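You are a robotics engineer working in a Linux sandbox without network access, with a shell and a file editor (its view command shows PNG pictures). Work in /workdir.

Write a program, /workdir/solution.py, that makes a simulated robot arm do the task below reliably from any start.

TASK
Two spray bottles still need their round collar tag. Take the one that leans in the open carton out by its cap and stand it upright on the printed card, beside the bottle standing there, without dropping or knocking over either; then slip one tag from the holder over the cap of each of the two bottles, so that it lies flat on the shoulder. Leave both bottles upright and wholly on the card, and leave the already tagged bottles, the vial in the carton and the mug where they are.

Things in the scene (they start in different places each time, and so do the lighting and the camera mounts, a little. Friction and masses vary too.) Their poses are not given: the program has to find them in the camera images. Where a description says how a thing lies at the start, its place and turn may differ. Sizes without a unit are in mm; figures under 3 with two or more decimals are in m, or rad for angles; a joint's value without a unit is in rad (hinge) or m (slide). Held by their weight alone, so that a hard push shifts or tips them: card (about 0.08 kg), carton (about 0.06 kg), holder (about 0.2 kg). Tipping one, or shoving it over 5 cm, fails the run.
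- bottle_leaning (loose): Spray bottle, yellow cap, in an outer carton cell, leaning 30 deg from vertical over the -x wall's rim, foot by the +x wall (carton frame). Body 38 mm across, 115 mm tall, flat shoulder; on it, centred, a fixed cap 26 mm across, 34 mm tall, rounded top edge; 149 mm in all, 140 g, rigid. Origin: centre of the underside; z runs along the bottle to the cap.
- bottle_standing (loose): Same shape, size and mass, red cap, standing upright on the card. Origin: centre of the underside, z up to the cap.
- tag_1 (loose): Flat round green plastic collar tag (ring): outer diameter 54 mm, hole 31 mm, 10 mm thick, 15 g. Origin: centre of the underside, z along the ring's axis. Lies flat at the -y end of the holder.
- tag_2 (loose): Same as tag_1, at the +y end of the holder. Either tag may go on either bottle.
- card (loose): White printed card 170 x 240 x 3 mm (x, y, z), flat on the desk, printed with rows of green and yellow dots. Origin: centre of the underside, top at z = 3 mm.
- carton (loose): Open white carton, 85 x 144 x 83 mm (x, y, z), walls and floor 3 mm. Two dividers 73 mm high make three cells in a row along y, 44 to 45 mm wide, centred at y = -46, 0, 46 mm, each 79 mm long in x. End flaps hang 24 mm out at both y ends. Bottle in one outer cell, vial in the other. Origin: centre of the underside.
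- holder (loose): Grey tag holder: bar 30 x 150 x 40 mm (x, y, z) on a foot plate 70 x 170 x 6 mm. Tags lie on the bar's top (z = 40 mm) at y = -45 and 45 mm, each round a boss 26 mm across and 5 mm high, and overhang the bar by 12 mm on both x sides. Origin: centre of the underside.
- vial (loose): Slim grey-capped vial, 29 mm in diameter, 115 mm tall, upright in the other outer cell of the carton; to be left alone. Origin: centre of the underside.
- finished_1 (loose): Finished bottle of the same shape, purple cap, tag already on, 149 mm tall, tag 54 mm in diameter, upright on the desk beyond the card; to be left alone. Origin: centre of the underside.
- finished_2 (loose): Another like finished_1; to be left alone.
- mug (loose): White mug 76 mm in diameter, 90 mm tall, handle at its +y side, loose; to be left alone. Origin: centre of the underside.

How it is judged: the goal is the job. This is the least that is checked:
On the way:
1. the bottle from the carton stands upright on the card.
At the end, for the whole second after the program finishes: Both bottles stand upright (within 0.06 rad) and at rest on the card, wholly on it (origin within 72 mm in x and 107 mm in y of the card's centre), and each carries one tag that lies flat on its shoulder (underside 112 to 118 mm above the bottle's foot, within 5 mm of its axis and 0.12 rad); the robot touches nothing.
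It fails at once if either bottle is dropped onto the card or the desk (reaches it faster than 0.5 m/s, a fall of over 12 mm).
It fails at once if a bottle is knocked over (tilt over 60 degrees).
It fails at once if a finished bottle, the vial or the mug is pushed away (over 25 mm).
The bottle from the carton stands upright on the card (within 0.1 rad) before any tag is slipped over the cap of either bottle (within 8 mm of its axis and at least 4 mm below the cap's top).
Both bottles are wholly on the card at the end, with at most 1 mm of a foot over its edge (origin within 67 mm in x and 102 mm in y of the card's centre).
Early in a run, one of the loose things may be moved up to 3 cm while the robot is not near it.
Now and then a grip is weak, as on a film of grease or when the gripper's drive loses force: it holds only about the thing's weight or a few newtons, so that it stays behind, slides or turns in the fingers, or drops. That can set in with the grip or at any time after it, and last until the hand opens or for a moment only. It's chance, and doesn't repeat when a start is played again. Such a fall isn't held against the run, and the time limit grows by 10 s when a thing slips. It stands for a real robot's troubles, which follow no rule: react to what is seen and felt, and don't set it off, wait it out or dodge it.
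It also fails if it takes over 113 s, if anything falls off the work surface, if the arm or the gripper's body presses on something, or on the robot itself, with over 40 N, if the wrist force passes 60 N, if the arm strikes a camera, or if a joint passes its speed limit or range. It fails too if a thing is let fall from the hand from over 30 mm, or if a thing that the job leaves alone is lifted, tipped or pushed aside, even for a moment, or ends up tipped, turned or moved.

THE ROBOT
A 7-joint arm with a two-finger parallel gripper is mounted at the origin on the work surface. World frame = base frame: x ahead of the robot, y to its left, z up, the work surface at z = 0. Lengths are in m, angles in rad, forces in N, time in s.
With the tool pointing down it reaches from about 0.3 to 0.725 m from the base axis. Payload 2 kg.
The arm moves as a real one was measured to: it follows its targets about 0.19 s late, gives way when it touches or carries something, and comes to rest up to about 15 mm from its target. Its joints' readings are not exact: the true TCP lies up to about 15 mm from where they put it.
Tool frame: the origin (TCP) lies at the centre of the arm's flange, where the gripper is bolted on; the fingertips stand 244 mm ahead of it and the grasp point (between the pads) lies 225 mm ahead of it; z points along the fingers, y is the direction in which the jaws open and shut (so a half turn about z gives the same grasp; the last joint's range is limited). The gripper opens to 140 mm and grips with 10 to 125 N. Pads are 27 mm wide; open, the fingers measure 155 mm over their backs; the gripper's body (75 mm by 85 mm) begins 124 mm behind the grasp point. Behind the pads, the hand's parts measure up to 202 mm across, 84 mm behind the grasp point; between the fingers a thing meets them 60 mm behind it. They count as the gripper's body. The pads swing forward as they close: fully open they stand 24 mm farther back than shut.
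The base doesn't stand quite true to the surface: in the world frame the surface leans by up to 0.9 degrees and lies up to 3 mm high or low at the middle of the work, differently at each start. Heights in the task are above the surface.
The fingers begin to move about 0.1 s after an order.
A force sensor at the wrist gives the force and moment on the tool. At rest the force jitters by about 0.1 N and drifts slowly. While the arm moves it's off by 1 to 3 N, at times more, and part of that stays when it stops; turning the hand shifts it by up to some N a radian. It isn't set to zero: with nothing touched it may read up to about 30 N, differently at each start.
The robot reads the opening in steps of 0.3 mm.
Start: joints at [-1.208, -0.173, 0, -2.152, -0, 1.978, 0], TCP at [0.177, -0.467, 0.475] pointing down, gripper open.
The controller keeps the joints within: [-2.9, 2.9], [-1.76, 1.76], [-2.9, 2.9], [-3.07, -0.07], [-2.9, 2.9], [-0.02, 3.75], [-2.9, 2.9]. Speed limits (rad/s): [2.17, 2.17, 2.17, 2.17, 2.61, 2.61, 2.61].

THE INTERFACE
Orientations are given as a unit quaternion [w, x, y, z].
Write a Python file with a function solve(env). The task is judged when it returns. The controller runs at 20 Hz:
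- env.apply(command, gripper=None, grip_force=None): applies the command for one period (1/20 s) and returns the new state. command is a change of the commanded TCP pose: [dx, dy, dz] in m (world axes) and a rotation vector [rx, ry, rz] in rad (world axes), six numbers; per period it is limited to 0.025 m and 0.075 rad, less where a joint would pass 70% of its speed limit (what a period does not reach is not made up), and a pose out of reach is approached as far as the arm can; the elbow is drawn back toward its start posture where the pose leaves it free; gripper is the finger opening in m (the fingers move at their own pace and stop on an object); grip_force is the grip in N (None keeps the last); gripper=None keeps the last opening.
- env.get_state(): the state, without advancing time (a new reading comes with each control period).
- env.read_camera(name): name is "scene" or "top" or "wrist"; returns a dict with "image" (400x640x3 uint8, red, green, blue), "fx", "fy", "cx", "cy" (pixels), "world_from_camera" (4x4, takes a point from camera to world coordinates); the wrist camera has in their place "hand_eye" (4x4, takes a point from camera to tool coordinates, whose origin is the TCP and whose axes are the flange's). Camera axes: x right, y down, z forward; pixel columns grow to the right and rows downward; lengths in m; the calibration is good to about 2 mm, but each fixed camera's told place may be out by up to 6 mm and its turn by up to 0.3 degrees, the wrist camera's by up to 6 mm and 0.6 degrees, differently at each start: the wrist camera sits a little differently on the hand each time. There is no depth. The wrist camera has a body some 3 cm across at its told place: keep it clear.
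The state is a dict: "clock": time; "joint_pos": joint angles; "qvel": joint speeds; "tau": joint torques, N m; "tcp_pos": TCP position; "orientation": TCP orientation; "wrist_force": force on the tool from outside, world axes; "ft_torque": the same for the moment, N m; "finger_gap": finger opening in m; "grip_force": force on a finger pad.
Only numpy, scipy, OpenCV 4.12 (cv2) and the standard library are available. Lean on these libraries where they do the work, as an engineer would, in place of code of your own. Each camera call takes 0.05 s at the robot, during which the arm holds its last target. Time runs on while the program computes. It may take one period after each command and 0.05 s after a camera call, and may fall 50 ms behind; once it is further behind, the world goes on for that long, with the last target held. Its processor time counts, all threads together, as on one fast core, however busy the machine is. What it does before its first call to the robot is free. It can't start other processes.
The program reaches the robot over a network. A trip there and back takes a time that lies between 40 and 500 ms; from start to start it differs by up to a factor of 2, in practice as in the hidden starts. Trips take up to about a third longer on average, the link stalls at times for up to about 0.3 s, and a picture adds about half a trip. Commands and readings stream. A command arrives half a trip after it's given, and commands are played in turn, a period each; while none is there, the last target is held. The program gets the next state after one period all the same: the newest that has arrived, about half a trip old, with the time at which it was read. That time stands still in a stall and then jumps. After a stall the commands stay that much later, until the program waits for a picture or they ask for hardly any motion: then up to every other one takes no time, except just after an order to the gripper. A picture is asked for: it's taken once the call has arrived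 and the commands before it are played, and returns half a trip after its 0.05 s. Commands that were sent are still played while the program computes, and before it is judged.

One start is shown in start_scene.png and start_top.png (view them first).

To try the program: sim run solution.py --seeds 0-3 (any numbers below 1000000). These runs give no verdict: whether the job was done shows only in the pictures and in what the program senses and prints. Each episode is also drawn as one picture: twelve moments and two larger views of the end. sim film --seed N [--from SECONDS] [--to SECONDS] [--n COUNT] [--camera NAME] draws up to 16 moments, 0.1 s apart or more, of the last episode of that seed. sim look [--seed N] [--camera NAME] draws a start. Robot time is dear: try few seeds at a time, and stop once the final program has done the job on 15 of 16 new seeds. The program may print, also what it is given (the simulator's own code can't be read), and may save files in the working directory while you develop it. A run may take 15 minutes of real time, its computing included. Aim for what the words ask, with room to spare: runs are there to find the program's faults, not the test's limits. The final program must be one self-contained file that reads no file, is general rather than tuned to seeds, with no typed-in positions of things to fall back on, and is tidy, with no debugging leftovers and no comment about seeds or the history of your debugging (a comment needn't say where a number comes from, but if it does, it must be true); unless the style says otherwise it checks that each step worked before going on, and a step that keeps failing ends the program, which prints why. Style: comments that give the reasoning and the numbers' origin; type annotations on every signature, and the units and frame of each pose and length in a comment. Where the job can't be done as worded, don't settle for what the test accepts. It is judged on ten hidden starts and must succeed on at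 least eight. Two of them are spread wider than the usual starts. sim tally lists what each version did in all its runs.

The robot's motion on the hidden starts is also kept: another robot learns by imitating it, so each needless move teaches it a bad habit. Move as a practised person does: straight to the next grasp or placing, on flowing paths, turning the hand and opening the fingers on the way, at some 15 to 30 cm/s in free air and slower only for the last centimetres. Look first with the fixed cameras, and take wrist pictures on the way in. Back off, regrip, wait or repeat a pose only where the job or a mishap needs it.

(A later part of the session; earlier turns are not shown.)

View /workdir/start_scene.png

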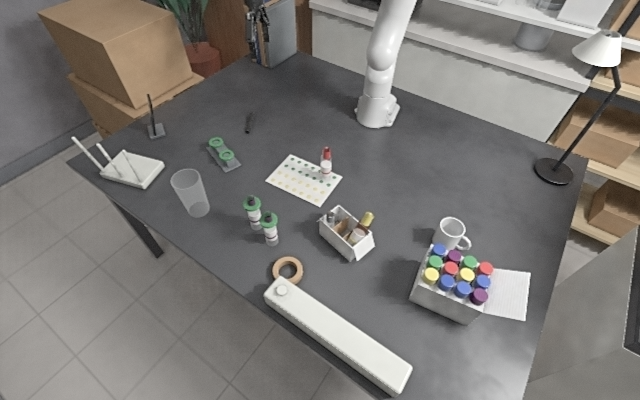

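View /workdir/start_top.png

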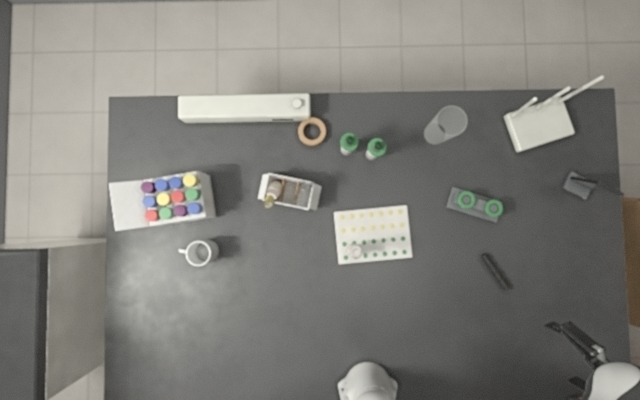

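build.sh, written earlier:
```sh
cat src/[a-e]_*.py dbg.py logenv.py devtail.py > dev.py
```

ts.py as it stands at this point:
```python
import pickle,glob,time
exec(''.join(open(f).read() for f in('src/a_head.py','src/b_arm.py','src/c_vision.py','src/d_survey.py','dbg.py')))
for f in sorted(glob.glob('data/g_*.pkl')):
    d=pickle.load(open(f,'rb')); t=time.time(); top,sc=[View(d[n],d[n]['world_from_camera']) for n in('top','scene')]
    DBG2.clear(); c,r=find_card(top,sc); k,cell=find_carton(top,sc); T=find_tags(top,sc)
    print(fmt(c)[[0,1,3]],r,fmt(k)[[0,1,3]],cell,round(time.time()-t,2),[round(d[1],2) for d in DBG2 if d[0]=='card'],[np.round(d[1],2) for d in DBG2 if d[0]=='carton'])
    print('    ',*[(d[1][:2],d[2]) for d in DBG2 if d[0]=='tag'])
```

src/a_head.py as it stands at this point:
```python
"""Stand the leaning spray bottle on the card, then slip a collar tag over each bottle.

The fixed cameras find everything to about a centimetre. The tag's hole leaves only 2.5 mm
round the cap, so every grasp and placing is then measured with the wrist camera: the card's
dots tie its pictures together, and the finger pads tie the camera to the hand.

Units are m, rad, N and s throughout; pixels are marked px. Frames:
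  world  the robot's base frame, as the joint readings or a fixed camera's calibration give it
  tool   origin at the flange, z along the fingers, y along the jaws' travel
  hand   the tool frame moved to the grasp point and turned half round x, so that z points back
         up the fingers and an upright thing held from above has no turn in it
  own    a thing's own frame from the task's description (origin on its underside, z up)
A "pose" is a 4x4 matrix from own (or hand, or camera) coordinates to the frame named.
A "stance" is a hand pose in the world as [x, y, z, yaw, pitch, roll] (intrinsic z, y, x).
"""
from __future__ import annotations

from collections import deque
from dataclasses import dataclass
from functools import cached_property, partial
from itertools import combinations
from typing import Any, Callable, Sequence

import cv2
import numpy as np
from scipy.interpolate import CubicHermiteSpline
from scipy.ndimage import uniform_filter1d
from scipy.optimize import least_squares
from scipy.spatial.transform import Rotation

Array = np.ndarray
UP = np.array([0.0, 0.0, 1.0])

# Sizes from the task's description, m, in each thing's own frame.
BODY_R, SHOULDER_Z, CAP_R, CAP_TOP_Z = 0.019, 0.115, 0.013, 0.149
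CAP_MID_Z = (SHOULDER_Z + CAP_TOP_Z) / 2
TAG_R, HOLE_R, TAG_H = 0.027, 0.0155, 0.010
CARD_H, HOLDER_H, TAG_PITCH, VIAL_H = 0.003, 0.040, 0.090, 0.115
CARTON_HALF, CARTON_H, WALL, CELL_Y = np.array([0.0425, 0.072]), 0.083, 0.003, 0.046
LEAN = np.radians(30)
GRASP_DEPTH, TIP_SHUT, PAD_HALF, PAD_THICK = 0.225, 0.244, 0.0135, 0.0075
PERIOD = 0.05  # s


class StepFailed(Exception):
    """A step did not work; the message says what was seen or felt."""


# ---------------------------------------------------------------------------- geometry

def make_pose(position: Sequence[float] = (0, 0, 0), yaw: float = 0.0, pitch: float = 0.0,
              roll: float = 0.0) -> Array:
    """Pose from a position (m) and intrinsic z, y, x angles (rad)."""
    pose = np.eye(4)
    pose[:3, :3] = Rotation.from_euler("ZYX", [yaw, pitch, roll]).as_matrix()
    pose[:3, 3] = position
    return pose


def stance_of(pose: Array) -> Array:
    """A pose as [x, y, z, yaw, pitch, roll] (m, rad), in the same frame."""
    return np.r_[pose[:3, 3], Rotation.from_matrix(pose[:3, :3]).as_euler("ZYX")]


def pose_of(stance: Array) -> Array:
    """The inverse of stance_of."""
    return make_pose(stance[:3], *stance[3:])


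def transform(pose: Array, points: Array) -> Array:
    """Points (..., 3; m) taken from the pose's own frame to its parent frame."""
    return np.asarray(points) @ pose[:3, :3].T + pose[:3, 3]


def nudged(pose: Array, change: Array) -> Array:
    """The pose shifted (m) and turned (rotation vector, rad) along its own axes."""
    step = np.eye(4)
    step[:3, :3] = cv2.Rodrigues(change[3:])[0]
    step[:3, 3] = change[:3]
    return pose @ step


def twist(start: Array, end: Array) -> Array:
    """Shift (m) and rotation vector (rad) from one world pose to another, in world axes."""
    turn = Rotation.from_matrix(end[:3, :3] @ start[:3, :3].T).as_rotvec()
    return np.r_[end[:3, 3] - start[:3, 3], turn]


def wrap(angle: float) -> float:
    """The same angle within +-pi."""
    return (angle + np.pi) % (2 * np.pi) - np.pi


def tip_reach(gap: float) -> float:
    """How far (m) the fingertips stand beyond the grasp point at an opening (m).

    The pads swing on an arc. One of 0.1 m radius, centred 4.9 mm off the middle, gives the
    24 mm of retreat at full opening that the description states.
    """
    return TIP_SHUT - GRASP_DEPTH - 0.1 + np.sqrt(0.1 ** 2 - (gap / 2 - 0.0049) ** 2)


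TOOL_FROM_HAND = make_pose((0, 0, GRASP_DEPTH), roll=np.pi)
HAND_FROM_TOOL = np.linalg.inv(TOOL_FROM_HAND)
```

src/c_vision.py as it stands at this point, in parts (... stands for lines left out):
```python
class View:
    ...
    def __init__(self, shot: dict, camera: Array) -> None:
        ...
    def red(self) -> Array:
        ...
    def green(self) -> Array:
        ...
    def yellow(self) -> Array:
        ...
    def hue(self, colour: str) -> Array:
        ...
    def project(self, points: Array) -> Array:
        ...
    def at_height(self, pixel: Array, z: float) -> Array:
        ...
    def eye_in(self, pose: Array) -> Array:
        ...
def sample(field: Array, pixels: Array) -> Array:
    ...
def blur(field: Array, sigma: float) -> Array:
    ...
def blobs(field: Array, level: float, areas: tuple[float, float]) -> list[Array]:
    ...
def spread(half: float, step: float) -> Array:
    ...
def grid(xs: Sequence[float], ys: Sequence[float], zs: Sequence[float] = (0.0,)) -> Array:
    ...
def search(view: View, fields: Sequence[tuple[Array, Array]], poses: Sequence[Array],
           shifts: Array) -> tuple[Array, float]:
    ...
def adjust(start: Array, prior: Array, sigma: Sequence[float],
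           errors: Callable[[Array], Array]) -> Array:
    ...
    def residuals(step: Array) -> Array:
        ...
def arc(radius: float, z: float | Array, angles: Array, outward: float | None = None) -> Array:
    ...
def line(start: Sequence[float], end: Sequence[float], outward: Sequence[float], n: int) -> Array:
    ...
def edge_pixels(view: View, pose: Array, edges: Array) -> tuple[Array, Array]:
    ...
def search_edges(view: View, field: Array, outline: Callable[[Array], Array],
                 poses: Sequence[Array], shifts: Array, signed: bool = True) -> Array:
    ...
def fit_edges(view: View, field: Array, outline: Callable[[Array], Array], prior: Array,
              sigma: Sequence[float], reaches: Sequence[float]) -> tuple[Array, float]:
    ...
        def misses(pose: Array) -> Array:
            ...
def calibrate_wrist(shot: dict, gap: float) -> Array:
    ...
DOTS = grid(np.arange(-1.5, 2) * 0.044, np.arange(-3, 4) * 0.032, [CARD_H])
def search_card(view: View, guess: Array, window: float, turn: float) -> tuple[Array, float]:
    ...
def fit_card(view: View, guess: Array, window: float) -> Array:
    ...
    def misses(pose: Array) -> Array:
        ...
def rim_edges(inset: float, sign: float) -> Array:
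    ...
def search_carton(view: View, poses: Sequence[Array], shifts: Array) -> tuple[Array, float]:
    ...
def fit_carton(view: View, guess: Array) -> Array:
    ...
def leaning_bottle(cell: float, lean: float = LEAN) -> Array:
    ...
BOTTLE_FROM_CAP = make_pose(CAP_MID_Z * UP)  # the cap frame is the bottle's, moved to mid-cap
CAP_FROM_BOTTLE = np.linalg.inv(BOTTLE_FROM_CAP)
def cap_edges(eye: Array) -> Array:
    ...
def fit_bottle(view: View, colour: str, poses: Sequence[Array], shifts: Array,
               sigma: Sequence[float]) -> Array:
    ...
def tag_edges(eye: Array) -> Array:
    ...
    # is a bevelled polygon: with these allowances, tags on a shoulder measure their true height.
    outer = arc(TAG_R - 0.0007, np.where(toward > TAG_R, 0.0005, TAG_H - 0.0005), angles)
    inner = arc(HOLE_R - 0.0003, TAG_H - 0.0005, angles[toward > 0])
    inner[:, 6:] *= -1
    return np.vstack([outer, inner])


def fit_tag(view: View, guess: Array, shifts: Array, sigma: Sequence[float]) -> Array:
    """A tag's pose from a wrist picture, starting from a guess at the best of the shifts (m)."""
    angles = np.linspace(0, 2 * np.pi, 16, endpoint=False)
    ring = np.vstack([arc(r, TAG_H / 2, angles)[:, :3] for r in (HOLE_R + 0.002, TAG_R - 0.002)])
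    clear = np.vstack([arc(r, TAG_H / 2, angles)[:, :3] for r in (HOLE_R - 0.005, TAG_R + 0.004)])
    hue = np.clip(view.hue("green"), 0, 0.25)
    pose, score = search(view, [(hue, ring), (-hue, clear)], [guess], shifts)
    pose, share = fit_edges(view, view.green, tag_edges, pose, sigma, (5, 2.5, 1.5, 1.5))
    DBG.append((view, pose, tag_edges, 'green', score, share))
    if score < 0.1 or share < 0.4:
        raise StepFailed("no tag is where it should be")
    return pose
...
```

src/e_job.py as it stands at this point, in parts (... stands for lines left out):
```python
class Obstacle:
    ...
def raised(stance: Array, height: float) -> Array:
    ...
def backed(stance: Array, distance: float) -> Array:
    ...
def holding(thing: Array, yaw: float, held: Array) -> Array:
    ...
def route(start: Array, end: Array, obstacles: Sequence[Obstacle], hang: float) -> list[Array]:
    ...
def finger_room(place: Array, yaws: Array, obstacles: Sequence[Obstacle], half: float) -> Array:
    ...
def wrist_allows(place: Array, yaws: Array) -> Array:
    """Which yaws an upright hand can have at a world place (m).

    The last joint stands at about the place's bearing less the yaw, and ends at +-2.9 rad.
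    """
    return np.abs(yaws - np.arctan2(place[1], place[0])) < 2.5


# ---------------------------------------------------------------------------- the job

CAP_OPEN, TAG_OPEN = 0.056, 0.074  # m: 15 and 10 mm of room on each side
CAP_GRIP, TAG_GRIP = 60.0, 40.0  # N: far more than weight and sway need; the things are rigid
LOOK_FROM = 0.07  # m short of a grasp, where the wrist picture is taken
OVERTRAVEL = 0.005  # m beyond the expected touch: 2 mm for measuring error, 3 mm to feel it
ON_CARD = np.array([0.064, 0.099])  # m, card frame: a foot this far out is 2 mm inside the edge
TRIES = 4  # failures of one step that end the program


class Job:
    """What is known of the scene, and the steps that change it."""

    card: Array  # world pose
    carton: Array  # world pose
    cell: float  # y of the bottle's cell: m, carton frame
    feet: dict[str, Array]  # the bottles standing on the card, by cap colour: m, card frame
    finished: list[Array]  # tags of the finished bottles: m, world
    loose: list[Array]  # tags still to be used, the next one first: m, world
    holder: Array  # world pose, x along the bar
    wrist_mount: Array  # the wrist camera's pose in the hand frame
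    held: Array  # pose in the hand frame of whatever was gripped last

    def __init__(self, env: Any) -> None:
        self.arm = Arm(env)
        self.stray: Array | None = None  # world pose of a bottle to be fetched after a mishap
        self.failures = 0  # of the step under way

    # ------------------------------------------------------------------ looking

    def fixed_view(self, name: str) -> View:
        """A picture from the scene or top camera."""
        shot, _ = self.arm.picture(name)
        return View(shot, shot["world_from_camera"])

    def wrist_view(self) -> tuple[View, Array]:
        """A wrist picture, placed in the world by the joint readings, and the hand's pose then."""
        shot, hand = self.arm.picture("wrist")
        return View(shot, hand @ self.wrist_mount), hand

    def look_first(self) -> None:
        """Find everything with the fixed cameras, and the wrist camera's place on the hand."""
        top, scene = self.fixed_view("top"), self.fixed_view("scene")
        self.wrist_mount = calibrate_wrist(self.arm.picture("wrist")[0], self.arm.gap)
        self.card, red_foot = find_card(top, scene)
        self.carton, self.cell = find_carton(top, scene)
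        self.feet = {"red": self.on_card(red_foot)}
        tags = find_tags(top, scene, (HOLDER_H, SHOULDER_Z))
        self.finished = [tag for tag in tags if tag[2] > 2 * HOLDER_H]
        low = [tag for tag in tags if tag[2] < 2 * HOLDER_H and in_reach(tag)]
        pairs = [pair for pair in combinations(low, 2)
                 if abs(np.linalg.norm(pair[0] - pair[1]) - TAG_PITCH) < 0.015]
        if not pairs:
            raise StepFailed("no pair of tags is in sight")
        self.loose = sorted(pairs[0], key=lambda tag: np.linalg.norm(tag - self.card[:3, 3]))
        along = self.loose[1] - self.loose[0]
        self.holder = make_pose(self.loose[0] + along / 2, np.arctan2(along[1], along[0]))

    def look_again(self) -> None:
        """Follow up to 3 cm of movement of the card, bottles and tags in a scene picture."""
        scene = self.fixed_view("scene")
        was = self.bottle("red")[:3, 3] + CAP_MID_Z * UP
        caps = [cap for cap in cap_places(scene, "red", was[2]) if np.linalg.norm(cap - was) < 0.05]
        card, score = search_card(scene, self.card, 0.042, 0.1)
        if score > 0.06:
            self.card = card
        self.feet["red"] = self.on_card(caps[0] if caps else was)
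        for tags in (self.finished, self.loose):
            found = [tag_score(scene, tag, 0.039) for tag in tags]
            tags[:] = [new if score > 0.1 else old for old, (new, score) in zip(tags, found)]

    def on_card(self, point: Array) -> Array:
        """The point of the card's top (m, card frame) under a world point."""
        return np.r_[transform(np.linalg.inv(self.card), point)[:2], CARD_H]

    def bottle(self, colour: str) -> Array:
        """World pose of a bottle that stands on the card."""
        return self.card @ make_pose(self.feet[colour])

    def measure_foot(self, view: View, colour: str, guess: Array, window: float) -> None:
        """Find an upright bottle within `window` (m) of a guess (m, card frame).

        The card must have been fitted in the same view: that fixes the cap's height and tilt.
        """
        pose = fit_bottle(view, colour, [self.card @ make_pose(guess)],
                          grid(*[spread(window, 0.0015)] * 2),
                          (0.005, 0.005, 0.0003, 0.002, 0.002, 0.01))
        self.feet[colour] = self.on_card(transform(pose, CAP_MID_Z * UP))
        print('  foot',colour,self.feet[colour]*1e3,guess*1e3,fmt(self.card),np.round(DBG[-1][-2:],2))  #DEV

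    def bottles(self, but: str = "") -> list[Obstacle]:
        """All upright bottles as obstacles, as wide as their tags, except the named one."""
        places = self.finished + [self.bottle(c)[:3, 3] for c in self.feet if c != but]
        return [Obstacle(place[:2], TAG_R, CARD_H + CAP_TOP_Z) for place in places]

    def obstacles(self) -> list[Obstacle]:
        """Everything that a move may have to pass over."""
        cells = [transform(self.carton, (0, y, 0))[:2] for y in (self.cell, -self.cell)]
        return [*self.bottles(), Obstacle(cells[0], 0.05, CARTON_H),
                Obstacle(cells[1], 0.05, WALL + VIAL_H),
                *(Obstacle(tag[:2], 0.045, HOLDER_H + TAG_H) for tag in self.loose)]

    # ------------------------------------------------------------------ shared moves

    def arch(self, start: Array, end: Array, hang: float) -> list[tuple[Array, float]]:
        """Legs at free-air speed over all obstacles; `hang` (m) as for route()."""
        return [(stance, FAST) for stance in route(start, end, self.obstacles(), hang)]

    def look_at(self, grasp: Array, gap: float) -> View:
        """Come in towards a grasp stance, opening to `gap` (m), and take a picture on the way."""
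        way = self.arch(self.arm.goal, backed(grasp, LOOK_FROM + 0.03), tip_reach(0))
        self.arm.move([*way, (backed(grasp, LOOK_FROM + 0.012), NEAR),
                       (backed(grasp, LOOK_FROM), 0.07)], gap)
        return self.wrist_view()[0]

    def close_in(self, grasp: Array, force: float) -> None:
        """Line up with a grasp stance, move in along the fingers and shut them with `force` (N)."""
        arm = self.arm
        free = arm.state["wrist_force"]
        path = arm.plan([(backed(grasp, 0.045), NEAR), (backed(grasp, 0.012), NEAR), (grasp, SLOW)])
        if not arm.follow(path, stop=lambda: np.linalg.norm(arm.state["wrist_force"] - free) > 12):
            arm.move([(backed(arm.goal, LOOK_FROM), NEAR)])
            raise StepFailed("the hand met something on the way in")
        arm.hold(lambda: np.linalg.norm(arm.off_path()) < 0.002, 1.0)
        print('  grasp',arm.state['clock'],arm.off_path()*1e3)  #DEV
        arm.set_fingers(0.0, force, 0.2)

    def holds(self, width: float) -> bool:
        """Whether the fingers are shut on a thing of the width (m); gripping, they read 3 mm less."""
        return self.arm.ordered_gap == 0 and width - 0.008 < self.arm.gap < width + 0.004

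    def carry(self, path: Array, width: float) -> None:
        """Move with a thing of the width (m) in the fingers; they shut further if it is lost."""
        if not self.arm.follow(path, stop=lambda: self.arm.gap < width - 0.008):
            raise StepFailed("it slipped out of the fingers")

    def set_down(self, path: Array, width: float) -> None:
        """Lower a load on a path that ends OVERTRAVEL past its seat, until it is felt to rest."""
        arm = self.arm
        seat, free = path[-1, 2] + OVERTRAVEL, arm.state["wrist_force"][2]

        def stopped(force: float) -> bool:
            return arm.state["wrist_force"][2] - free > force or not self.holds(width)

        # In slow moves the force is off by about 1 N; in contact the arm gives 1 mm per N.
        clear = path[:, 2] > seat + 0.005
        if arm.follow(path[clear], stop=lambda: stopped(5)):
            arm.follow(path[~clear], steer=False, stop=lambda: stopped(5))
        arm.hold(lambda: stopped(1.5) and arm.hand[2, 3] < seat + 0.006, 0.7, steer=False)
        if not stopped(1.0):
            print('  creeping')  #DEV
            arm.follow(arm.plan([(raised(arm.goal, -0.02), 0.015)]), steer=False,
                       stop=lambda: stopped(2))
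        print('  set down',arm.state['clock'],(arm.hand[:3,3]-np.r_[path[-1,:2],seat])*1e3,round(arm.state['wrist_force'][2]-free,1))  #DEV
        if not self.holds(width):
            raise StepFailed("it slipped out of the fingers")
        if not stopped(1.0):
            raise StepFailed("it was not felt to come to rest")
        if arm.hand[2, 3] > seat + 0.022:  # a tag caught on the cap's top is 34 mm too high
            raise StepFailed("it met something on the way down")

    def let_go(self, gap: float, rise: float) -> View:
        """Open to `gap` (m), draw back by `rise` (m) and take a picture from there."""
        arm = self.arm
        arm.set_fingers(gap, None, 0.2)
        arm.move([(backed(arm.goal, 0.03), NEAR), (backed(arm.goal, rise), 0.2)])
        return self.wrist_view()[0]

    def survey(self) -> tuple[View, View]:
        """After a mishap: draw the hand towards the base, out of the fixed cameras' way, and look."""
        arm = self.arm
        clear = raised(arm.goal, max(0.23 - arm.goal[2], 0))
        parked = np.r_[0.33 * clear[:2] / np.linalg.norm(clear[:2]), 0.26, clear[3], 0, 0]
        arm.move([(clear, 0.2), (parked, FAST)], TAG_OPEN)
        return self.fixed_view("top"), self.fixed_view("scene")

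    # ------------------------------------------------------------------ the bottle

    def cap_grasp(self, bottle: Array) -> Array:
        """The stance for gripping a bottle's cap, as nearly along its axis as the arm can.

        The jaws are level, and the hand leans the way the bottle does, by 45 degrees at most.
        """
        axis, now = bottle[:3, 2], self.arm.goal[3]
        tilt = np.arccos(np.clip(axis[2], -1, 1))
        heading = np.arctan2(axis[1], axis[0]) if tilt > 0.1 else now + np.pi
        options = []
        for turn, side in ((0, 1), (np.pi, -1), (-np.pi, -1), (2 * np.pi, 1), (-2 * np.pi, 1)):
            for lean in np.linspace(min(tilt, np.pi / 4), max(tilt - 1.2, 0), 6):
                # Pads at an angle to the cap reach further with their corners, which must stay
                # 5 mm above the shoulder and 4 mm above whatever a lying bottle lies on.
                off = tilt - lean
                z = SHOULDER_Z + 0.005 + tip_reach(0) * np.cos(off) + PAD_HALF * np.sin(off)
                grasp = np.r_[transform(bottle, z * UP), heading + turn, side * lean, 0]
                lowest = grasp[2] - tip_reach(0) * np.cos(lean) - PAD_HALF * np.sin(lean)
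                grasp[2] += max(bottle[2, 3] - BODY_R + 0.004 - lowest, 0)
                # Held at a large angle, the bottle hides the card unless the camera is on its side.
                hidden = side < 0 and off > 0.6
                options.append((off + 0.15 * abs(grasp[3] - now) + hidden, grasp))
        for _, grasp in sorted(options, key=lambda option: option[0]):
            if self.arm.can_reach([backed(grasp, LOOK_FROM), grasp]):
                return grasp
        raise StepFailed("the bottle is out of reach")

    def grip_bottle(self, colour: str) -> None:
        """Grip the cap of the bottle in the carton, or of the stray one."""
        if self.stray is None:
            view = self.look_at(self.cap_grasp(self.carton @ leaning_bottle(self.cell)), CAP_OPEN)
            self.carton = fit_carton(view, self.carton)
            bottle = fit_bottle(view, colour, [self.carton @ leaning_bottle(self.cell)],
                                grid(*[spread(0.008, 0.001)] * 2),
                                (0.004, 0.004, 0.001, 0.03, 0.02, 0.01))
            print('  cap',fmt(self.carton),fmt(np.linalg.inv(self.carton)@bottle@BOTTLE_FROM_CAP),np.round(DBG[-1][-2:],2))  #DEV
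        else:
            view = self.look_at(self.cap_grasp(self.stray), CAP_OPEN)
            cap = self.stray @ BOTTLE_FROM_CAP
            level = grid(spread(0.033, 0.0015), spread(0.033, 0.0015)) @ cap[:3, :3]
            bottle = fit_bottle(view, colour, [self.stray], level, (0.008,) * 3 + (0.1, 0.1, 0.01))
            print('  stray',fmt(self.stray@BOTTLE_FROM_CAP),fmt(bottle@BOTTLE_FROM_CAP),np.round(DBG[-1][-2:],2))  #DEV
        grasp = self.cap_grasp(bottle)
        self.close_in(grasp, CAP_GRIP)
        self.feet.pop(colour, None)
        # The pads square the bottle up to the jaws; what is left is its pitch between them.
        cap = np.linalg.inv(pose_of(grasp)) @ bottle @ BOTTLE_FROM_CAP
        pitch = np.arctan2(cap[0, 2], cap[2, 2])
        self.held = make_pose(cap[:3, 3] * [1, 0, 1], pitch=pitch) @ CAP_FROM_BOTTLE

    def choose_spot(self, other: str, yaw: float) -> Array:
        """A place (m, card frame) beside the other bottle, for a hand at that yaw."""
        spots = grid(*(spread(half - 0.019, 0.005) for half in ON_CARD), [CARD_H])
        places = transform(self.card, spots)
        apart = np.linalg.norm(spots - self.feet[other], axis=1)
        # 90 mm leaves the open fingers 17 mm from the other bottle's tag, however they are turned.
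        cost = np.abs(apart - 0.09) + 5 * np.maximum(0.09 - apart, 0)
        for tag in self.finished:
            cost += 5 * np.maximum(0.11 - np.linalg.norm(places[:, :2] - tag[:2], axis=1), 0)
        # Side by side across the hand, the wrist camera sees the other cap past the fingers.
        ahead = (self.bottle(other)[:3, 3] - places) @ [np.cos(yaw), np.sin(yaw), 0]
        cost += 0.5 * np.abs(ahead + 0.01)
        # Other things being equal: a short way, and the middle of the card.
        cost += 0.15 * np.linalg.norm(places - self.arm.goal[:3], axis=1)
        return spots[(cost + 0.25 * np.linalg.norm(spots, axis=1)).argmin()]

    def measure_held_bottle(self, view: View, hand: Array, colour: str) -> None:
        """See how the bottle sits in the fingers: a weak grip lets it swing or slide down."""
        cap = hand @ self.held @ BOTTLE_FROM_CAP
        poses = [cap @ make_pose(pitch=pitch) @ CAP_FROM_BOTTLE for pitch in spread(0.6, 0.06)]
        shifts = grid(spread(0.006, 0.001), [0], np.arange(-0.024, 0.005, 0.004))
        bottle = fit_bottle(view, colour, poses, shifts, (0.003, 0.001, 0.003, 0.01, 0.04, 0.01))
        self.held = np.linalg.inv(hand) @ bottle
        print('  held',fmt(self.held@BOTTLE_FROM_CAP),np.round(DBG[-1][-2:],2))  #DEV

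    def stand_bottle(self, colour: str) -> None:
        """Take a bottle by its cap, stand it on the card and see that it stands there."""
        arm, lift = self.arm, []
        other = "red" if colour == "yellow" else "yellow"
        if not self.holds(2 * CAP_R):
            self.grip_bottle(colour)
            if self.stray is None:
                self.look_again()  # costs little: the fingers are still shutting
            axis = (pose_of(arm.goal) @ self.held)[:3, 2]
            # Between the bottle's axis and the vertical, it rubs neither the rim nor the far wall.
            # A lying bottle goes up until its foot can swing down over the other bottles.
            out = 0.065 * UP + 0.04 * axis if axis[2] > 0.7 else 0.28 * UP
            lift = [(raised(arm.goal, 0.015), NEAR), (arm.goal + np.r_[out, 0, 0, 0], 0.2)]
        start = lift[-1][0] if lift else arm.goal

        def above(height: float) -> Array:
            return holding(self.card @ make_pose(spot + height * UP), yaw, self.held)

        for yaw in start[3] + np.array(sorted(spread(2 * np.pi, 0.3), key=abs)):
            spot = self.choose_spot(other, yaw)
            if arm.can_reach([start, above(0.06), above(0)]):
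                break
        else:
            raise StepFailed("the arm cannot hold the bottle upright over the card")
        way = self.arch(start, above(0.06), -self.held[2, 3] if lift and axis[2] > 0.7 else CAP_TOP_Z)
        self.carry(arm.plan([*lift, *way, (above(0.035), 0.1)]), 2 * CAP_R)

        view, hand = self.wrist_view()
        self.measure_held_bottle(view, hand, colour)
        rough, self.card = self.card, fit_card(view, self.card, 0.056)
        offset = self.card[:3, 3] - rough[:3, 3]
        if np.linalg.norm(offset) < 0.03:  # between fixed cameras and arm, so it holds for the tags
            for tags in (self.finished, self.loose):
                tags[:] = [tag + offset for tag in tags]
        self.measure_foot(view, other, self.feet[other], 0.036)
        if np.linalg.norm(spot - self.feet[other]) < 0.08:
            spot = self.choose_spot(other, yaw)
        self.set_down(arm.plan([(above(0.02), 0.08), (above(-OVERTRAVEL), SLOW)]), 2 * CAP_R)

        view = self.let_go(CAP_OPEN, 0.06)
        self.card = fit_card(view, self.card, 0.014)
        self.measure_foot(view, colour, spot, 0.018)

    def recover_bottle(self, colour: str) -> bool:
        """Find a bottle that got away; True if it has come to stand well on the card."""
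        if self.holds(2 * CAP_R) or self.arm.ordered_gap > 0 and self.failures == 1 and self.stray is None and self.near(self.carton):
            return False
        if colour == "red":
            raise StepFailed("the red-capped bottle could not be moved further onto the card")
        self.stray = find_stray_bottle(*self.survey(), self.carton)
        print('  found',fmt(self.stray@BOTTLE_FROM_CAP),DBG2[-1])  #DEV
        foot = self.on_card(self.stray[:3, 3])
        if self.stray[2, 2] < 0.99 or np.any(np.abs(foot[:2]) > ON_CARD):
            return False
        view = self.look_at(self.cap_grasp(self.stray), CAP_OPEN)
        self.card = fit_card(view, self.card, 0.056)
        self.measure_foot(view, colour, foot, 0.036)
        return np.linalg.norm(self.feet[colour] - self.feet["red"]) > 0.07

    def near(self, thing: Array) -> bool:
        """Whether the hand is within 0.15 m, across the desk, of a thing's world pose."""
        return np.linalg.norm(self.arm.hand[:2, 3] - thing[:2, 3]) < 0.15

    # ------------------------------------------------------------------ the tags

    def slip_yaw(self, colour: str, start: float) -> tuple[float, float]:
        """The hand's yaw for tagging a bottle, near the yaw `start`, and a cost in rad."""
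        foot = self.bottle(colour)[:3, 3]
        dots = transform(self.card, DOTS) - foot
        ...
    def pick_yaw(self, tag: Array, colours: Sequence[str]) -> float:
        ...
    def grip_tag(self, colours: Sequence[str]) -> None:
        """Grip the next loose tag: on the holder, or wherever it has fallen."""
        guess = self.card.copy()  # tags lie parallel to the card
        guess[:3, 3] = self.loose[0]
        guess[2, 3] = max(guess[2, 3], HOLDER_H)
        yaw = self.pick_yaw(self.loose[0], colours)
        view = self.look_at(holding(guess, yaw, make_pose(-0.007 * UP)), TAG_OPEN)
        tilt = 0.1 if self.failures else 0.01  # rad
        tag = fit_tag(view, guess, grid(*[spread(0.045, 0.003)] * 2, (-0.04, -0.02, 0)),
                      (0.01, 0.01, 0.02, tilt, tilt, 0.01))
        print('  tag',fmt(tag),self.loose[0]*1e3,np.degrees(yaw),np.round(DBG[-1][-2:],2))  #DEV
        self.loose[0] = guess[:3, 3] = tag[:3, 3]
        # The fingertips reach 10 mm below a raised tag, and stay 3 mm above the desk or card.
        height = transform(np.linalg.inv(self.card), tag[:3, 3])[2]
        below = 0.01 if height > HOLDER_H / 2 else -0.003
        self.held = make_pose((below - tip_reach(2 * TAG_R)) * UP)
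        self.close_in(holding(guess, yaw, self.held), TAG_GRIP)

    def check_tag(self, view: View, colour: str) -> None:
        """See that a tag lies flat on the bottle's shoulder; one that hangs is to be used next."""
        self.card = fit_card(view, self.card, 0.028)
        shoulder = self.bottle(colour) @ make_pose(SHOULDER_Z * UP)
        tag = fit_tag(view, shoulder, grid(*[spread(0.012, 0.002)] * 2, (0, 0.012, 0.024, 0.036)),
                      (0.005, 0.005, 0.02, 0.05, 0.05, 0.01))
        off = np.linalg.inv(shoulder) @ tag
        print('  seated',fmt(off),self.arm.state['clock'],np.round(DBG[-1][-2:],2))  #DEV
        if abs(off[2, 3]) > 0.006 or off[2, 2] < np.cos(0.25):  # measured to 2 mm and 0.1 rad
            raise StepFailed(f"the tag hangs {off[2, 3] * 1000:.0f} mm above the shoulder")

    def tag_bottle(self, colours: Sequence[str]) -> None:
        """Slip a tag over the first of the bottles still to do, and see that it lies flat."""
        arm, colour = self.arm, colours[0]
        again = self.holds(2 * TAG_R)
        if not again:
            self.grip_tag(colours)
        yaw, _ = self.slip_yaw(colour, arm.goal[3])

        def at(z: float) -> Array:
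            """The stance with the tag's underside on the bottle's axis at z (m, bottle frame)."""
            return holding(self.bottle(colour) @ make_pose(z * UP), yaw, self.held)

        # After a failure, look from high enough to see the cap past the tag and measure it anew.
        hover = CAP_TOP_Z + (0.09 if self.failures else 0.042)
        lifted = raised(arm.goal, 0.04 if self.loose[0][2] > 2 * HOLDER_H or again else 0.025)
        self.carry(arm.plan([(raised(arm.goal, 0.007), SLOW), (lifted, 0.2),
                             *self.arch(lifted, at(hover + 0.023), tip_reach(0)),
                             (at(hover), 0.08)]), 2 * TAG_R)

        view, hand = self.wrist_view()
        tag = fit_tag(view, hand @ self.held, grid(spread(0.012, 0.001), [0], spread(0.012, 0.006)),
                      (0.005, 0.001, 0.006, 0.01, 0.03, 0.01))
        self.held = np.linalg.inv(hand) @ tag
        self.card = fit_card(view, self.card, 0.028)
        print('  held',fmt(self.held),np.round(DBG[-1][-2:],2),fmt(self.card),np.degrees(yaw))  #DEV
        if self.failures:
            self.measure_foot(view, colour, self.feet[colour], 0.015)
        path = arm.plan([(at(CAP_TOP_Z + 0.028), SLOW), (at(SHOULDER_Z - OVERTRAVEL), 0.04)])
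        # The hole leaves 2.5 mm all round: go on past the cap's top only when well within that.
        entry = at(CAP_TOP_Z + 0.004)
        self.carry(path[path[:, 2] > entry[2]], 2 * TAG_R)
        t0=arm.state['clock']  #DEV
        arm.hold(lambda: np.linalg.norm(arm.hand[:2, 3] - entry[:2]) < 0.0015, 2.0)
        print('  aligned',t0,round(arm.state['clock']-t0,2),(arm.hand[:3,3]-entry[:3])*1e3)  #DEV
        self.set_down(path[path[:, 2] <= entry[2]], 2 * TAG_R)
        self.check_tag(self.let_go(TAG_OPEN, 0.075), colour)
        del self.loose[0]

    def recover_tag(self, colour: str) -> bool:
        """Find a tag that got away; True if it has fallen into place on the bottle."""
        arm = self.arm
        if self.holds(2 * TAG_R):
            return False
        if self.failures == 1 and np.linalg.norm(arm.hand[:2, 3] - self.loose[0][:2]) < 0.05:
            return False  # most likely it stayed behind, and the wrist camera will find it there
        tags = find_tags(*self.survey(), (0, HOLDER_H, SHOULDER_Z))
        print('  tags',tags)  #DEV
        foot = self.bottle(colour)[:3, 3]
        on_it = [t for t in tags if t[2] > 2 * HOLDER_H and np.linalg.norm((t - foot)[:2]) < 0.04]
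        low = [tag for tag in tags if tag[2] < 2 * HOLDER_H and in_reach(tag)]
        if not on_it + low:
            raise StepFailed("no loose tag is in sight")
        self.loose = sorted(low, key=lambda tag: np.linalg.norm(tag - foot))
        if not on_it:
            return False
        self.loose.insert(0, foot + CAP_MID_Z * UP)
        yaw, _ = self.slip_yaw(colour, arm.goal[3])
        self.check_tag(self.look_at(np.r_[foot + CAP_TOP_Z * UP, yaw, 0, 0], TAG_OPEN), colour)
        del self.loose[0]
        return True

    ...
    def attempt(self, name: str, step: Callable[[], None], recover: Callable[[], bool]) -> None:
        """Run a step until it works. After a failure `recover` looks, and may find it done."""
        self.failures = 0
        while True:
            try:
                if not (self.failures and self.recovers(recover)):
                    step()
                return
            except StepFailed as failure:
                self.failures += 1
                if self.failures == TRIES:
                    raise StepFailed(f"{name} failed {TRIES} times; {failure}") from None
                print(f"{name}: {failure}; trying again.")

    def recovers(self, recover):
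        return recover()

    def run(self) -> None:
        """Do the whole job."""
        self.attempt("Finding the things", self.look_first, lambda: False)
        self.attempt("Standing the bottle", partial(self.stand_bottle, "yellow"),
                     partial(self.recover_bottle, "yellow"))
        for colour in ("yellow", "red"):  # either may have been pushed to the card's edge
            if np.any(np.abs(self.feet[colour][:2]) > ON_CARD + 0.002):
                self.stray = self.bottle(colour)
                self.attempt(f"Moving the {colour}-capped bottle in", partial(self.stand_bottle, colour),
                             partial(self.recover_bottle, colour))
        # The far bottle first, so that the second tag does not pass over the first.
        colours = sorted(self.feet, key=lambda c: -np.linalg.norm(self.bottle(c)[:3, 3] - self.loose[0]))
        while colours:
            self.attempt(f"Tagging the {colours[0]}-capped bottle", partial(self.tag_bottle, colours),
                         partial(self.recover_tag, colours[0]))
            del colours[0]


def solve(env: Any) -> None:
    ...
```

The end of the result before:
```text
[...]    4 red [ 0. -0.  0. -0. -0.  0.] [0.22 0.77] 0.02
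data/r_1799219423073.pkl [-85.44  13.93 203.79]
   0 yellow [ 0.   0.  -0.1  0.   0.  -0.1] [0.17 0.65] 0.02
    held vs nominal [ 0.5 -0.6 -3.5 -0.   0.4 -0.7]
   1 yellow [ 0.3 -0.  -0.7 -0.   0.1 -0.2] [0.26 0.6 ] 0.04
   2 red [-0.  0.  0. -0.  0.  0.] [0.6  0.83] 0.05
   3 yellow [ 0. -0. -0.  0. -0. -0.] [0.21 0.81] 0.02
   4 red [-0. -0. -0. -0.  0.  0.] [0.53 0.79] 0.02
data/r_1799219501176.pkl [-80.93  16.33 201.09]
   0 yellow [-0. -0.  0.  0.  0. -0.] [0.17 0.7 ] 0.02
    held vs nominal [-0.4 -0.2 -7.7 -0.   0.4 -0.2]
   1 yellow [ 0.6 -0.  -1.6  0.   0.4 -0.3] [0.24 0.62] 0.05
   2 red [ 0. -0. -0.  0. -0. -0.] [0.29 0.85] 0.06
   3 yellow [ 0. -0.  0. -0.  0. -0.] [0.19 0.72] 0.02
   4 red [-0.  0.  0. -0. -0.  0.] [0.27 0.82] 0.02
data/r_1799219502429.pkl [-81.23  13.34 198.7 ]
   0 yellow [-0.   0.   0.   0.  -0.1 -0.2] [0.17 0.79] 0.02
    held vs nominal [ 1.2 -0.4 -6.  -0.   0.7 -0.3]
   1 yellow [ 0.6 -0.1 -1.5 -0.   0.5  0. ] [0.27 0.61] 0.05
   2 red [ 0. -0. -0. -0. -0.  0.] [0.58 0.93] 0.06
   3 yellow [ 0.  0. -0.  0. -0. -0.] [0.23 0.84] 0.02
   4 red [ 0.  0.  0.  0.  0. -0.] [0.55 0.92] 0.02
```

```bash
cd /workdir; python3 - <<'E'
def sub(s,a,b):
    assert s.count(a)==1,(s.count(a),a); return s.replace(a,b)
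s=open('src/a_head.py').read()
s=sub(s,"from dataclasses","from contextlib import suppress\nfrom dataclasses")
open('src/a_head.py','w').write(s)

s=open('src/c_vision.py').read()
a=s.index('def fit_tag'); b=s.index('DBG=[]')
s=s[:a]+'''def fit_tag(view: View, guesses: Sequence[Array], shifts: Array, sigma: Sequence[float]) -> Array:
    """A tag's pose from a wrist picture: the best fit from any guess and shift (m, own axes)."""
    angles = np.linspace(0, 2 * np.pi, 16, endpoint=False)
    ring = np.vstack([arc(r, TAG_H / 2, angles)[:, :3] for r in (HOLE_R + 0.002, TAG_R - 0.002)])
    clear = np.vstack([arc(r, TAG_H / 2, angles)[:, :3] for r in (HOLE_R - 0.005, TAG_R + 0.004)])
    hue = np.clip(view.hue("green"), 0, 0.25)
    starts = [search(view, [(hue, ring), (-hue, clear)], [guess], shifts) for guess in guesses]
    fits = [(*fit_edges(view, view.green, tag_edges, pose, sigma, (5, 2.5, 1.5, 1.5)), score)
            for pose, score in starts]
    pose, share, score = max(fits, key=lambda fit: fit[1] + 2 * fit[2])
    DBG.append((view, pose, tag_edges, 'green', score, share))
    if score < 0.1 or share < 0.4:
        raise StepFailed("no tag is where it should be")
    return pose
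'''+s[b:]
open('src/c_vision.py','w').write(s)

s=open('src/e_job.py').read()
s=sub(s,"        self.failures = 0  # of the step under way\n","""        self.sighted = False  # whether the last wrist look found the thing to be gripped
        self.measured: set[str] = set()  # bottles whose foot comes from a wrist picture
        self.failures = 0  # of the step under way
""")
s=sub(s,"        print('  foot'","        self.measured.add(colour)\n        print('  foot'")
s=sub(s,'''(backed(grasp, LOOK_FROM), 0.07)], gap)
''','''(backed(grasp, LOOK_FROM), 0.07)], gap)
        self.sighted = False
''')
s=sub(s,'''        free = arm.state["wrist_force"]
''','''        self.sighted = True
        free = arm.state["wrist_force"]
''')
s=sub(s,'''        if not stopped(1.0):
            raise StepFailed("it was not felt to come to rest")
''','')
s=sub(s,'''        if not stopped(1.0):
            print('  creeping')  #DEV
            arm.follow(arm.plan([(raised(arm.goal, -0.02), 0.015)])''','''        if not stopped(1.0):  # 10 mm more; if still nothing is felt, it is sliding in a weak grip
            print('  creeping')  #DEV
            arm.follow(arm.plan([(raised(arm.goal, -0.01), 0.015)])''')
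s=sub(s,'''    def survey(self)''','''    def stayed_behind(self, place: Array) -> bool:
        """Whether a thing was lost right above where it was just seen (m, world)."""
        return self.sighted and np.linalg.norm(self.arm.hand[:2, 3] - place[:2]) < 0.05

    def survey(self)''')
a=s.index("            bottle = fit_bottle(view, colour, [self.carton @"); b=s.index("            print('  cap'")
s=s[:a]+'''            # A bottle that has slipped back may lean less than at first.
            poses = [self.carton @ leaning_bottle(self.cell, LEAN - less)
                     for less in ((0, 0.07, 0.14, 0.21) if self.failures else (0,))]
            try:
                bottle = fit_bottle(view, colour, poses, grid(*[spread(0.008, 0.001)] * 2),
                                    (0.004, 0.004, 0.001, 0.03, 0.02, 0.01))
            except StepFailed:
                if self.failures:
                    raise
                bottle = poses[0]  # seen end on, the cap vanishes; the cell fixes it to 3 mm
'''+s[b:]
s=sub(s,'''            bottle = fit_bottle(view, colour, [self.stray], level, (0.008,) * 3 + (0.1, 0.1, 0.01))
''','''            # Lying, its heading is in doubt; leaning, its pitch.
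            turns = (0.1, 0.01, 0.01) if cap[2, 2] < 0.5 else (0.02, 0.1, 0.01)
            bottle = fit_bottle(view, colour, [self.stray], level, (0.008, 0.008, 0.008, *turns))
''')
s=sub(s,"-self.held[2, 3] if lift and axis[2] > 0.7 else CAP_TOP_Z","np.linalg.norm(self.held[:3, 3])")
a=s.index("        rough, self.card = self.card"); b=s.index("        if np.linalg.norm(spot - self.feet[other]) < 0.08")
s=s[:a]+'''        # If the hand hides the card or the other cap, the fixed cameras' word will do for placing.
        with suppress(StepFailed):
            rough, self.card = self.card, fit_card(view, self.card, 0.056)
            offset = self.card[:3, 3] - rough[:3, 3]
            if np.linalg.norm(offset) < 0.03:  # from fixed cameras to arm, so it holds for the tags
                for tags in (self.finished, self.loose):
                    tags[:] = [tag + offset for tag in tags]
            self.measure_foot(view, other, self.feet[other], 0.036)
'''+s[b:]
s=sub(s,"self.card = fit_card(view, self.card, 0.014)\n        self.measure_foot(view, colour, spot, 0.018)","self.card = fit_card(view, self.card, 0.028)\n        self.measure_foot(view, colour, spot, 0.018)")
a=s.index("        if self.holds(2 * CAP_R) or self.arm.ordered_gap"); b=s.index('        if colour == "red":')
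s=s[:a]+'''        origin = self.carton @ leaning_bottle(self.cell) if self.stray is None else self.stray
        if self.holds(2 * CAP_R) or self.stayed_behind(transform(origin, CAP_MID_Z * UP)):
            return False
'''+s[b:]
a=s.index("    def near(self"); b=s.index("    # ------------------------------------------------------------------ the tags")
s=s[:a]+s[b:]
s=sub(s,"tag = fit_tag(view, guess, grid","tag = fit_tag(view, [guess], grid")
s=sub(s,"tag = fit_tag(view, shoulder, grid","tag = fit_tag(view, [shoulder], grid")
s=sub(s,'''            raise StepFailed(f"the tag hangs''','''            self.loose[0], self.sighted = tag[:3, 3], True
            raise StepFailed(f"the tag hangs''')
s=sub(s,'''        # After a failure, look from high enough to see the cap past the tag and measure it anew.
        hover = CAP_TOP_Z + (0.09 if self.failures else 0.042)
''','''        # If the bottle's place is in doubt, look from high enough to see its cap past the tag.
        doubt = self.failures > 0 or colour not in self.measured
        hover = CAP_TOP_Z + (0.09 if doubt else 0.042)
''')
s=sub(s,'''        tag = fit_tag(view, hand @ self.held, grid(spread(0.012, 0.001), [0], spread(0.012, 0.006)),
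''','''        # If it would not go on before, it may have turned between the pads.
        guesses = [hand @ self.held @ make_pose(pitch=p) for p in spread(0.6 if again else 0, 0.2)]
        tag = fit_tag(view, guesses, grid(spread(0.012, 0.001), [0], spread(0.012, 0.006)),
''')
s=sub(s,'''        if self.failures:
            self.measure_foot(view, colour, self.feet[colour], 0.015)
        path = arm.plan([(at(CAP_TOP_Z + 0.028), SLOW),''','''        if doubt:
            self.measure_foot(view, colour, self.feet[colour], 0.024)
        path = arm.plan([(at(CAP_TOP_Z + 0.028), NEAR if doubt else SLOW),''')
s=sub(s,'''        if self.holds(2 * TAG_R):
            return False
        if self.failures == 1 and np.linalg.norm(arm.hand[:2, 3] - self.loose[0][:2]) < 0.05:
            return False  # most likely it stayed behind, and the wrist camera will find it there
''','''        if self.holds(2 * TAG_R) or self.loose and self.stayed_behind(self.loose[0]):
            return False
''')
s=sub(s,"        if not again:\n            self.grip_tag(colours)","        if not again:\n            if not self.loose:\n                raise StepFailed(\"no loose tag is known\")\n            self.grip_tag(colours)")
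s=sub(s,'''                if not (self.failures and self.recovers(recover)):''','''                if not (self.failures and recover()):''')
s=sub(s,'''    def recovers(self, recover):
        return recover()

''','')
s=sub(s,"np.linalg.norm(self.bottle(c)[:3, 3] - self.loose[0])","np.linalg.norm((self.bottle(c) - self.holder)[:3, 3])")
open('src/e_job.py','w').write(s)
E
cat >> devtail.py <<'E'
FAULT=None
_apply=LogEnv.apply
def apply(s,c,gripper=None,grip_force=None):
    # FAULT=(n-th closing, periods after it, opening, periods open): the fingers open a little behind the program's back
    if not hasattr(s,'n'): s.n=0; s.k=0
    s.k+=1
    if gripper==0.0: s.n+=1; s.k=0
    for F in FAULT or []:
        if s.n==F[0] and gripper is None:
            if s.k==F[1]: gripper=F[2]; print('  >>> fault',s.e.get_state()['clock'])
            if s.k==F[1]+F[3]: gripper=0.0
    return _apply(s,c,gripper,grip_force)
LogEnv.apply=apply
E
sh build.sh; mv data/r_* old/; sim run dev.py --seeds 2 | grep -v drawn;  sed 's/^FAULT=None/FAULT=[(1,5,.034,14),(3,5,.06,12),(4,34,.06,4)]/' dev.py > dev_f.py; sim run dev_f.py --seeds 8
```

```text
seed 2: ran (40.43 s, 0.72 s of it while the program computed)
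  peaks (forces smoothed over 0.04 s; joint_speed as a share of its limit): {'wrist_N': 5.86, 'joint_speed': 0.42}
  printed:
      cap [ 446.6 -352.9    3.2  -22.5    1.3   -1. ] [-43.8 -47.9 125.4  -0.  -32.    0.7] [0.16 0.56]
      grasp 4.925 [ 0.15  1.91 -0.36]
      held [  3.7  -0.5 -22.9  -0.    0.4  -0.2] [0.2  0.65]
      foot red [-22.46   1.54   3.  ] [-23.   0.   3.] [ 582.1 -110.9   -2.    -6.2   -1.1   -0.2] [0.6  0.85]
      set down 11.45 [-1.78 -2.8  -3.99] 1.9
      foot yellow [18.99 76.2   3.  ] [20. 80.  3.] [ 582.1 -111.1    0.1   -6.2   -1.2   -0.1] [0.21 0.8 ]
      tag [508.8 116.1  39.5  -6.2  -1.3   0.7] [516.99 111.73  37.99] 82.43393215066831 [0.23 0.74]
      grasp 16.7917 [-0.87 -0.55 -0.02]
      held [ 3.2 -0.  -8.7  0.  -4.7 -0.5] [0.21 0.74] [ 581.2 -113.8   -2.1   -6.1   -0.8   -0.3] 82.43296435490808
      aligned 20.65 0.39 [0.56 1.2  4.51]
      creeping
      set down 23.9833 [ 0.42 -0.09 -3.98] 16.5
      seated [ 1.5 -1.4 -0.1 -0.  -0.4  1.5] 25.5917 [0.2  0.82]
      tag [518.6 206.3  42.6  -6.2  -1.3   0.4] [522.49 198.26  37.99] 82.43393215066831 [0.23 0.61]
      grasp 29.1417 [-0.95 -0.8  -0.01]
      held [  3.8  -0.1 -11.1   0.   -5.6  -0.2] [0.22 0.74] [ 581.9 -113.2   -1.1   -6.2   -1.    -0.1] 82.43142435807331
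      aligned 33.0333 1.12 [1.46 0.13 2.35]
      creeping
      set down 37.2417 [ 0.56  0.08 -6.43] 4.3
      seated [ 1.3 -1.5  1.1  0.   0.1  4.4] 38.95 [0.2  0.86]
    Both bottles stand on the card, each with a tag flat on its shoulder.
    LOG data/r_1799219974717.pkl
    WEAK 217 [(17.72, 12.2, 52.1), (18.97, 12.1, 52.1), (20.91, 12.1, 52.1), (22.25, 12.1, 52.1), (23.61, 12.1, 52.1), (33.1, 6.2, 52.5), (34.44, 6.2, 52.5), (35.79, 6.2, 52.5), (37.14, 6.2, 52.5)]
1 run
seed 8: ran (64.21 s, 0.68 s of it while the program computed)
  peaks (forces smoothed over 0.04 s; joint_speed as a share of its limit): {'wrist_N': 22.77, 'joint_speed': 0.54}
  printed:
      cap [519.7 242.4  10.1  -8.1   0.5  -0.5] [-43.1 -47.3 124.8  -0.1 -31.7   2.4] [0.09 0.71]
      grasp 6.6167 [-0.16 -0.99 -0.05]
      >>> fault 7.3
    Standing the bottle: it slipped out of the fingers; trying again.
      cap [522.8 244.9   3.8  -7.7  -0.3   0.2] [-42.8 -46.9 125.9  -0.  -30.9   1.5] [0.18 0.71]
      grasp 11.625 [-0.74 -1.81 -0.36]
      held [-0.2 -0.5 -9.9 -0.   0.3 -0.7] [0.26 0.58]
      foot red [ 29.27 -33.47   3.  ] [ 28.69 -34.29   3.  ] [505.8 -92.1   0.6   3.4  -0.5  -0.8] [0.61 0.73]
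      set down 17.5 [-0.25 -0.12 -2.7 ] 1.9
      foot yellow [44.19 54.33  3.  ] [45. 55.  3.] [506.5 -92.3   4.7   3.4  -0.7  -0.8] [0.2  0.86]
      tag [ 478.  -291.1   38.5    3.4   -0.8    0.5] [ 489.68 -282.89   40.58] 91.2306688712504 [0.24 0.67]
      grasp 23.0167 [-1.76 -0.04 -0.02]
      >>> fault 23.275
    Tagging the yellow-capped bottle: it slipped out of the fingers; trying again.
      tag [ 477.8 -288.6   33.4    3.1   -3.1   11.7] [ 477.97 -291.14   38.47] 91.2306688712504 [0.24 0.82]
      grasp 27.1417 [-0.95  1.11 -0.02]
      >>> fault 28.8333
    Tagging the yellow-capped bottle: it slipped out of the fingers; trying again.
      tags [array([0.72, 0.03, 0.12]), array([ 0.7 , -0.11,  0.12]), array([ 0.48, -0.38,  0.04]), array([0.61, 0.52, 0.12]), array([0.56, 0.6 , 0.12])]
      tag [ 480.1 -380.4   38.1    3.    -5.    10.8] [ 476.71 -377.73   40.  ] 91.2306688712504 [0.24 0.75]
      grasp 35.7 [ 0.93 -0.36  0.02]
      held [ 0.3  0.1 -4.2  0.  -2.5 -0.2] [0.22 0.88] [504.3 -93.8  -1.2   3.1   0.   -0.9] 91.21995429487623
      foot yellow [44.13 54.53  3.  ] [44.19 54.33  3.  ] [504.3 -93.8  -1.2   3.1   0.   -0.9] [0.14 0.55]
      aligned 40.35 0.0 [ 0.1   0.51 27.75]
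      creeping
      set down 42.85 [-0.31  0.35  8.25] 0.5
      seated [-0.2 -0.6 -0.4  0.   0.4  4.3] 44.575 [0.21 0.93]
    Tagging the red-capped bottle: no loose tag is known; trying again.
      tags [array([0.72, 0.03, 0.12]), array([ 0.7 , -0.11,  0.12]), array([ 0.48, -0.08,  0.04]), array([0.61, 0.52, 0.12]), array([0.56, 0.6 , 0.12]), array([ 0.53, -0.03,  0.12])]
      tag [479.4 -93.6   4.6   3.4   1.3   1.2] [476.61 -77.8   40.  ] 91.22955175791068 [0.21 0.64]
    Tagging the red-capped bottle: the hand met something on the way in; trying again.
      tag [479.  -95.8   8.6   3.3   1.4  -6.5] [479.4  -93.6    4.59] 102.68339392118912 [0.2  0.69]
      grasp 55.3083 [-2.8   0.01 -0.32]
      held [  4.1   0.2 -26.1   0.   -2.1  -0.5] [0.17 0.76] [504.2 -96.2   0.9   3.1   0.1  -1. ] 96.94991174469129
      foot red [ 31.87 -36.93   3.  ] [ 29.27 -33.47   3.  ] [504.2 -96.2   0.9   3.1   0.1  -1. ] [0.08 0.56]
      aligned 59.3167 0.11 [ 0.73  1.27 15.2 ]
      set down 61.075 [ 0.47  0.66 -0.88] 5.1
      seated [-1.2 -1.7 -0.   0.  -1.3  0.3] 62.675 [0.21 0.82]
    Both bottles stand on the card, each with a tag flat on its shoulder.
    LOG data/r_1799220135209.pkl
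seed 8 drawn, picture: /workdir/pics/film_29_8.png
1 run
```

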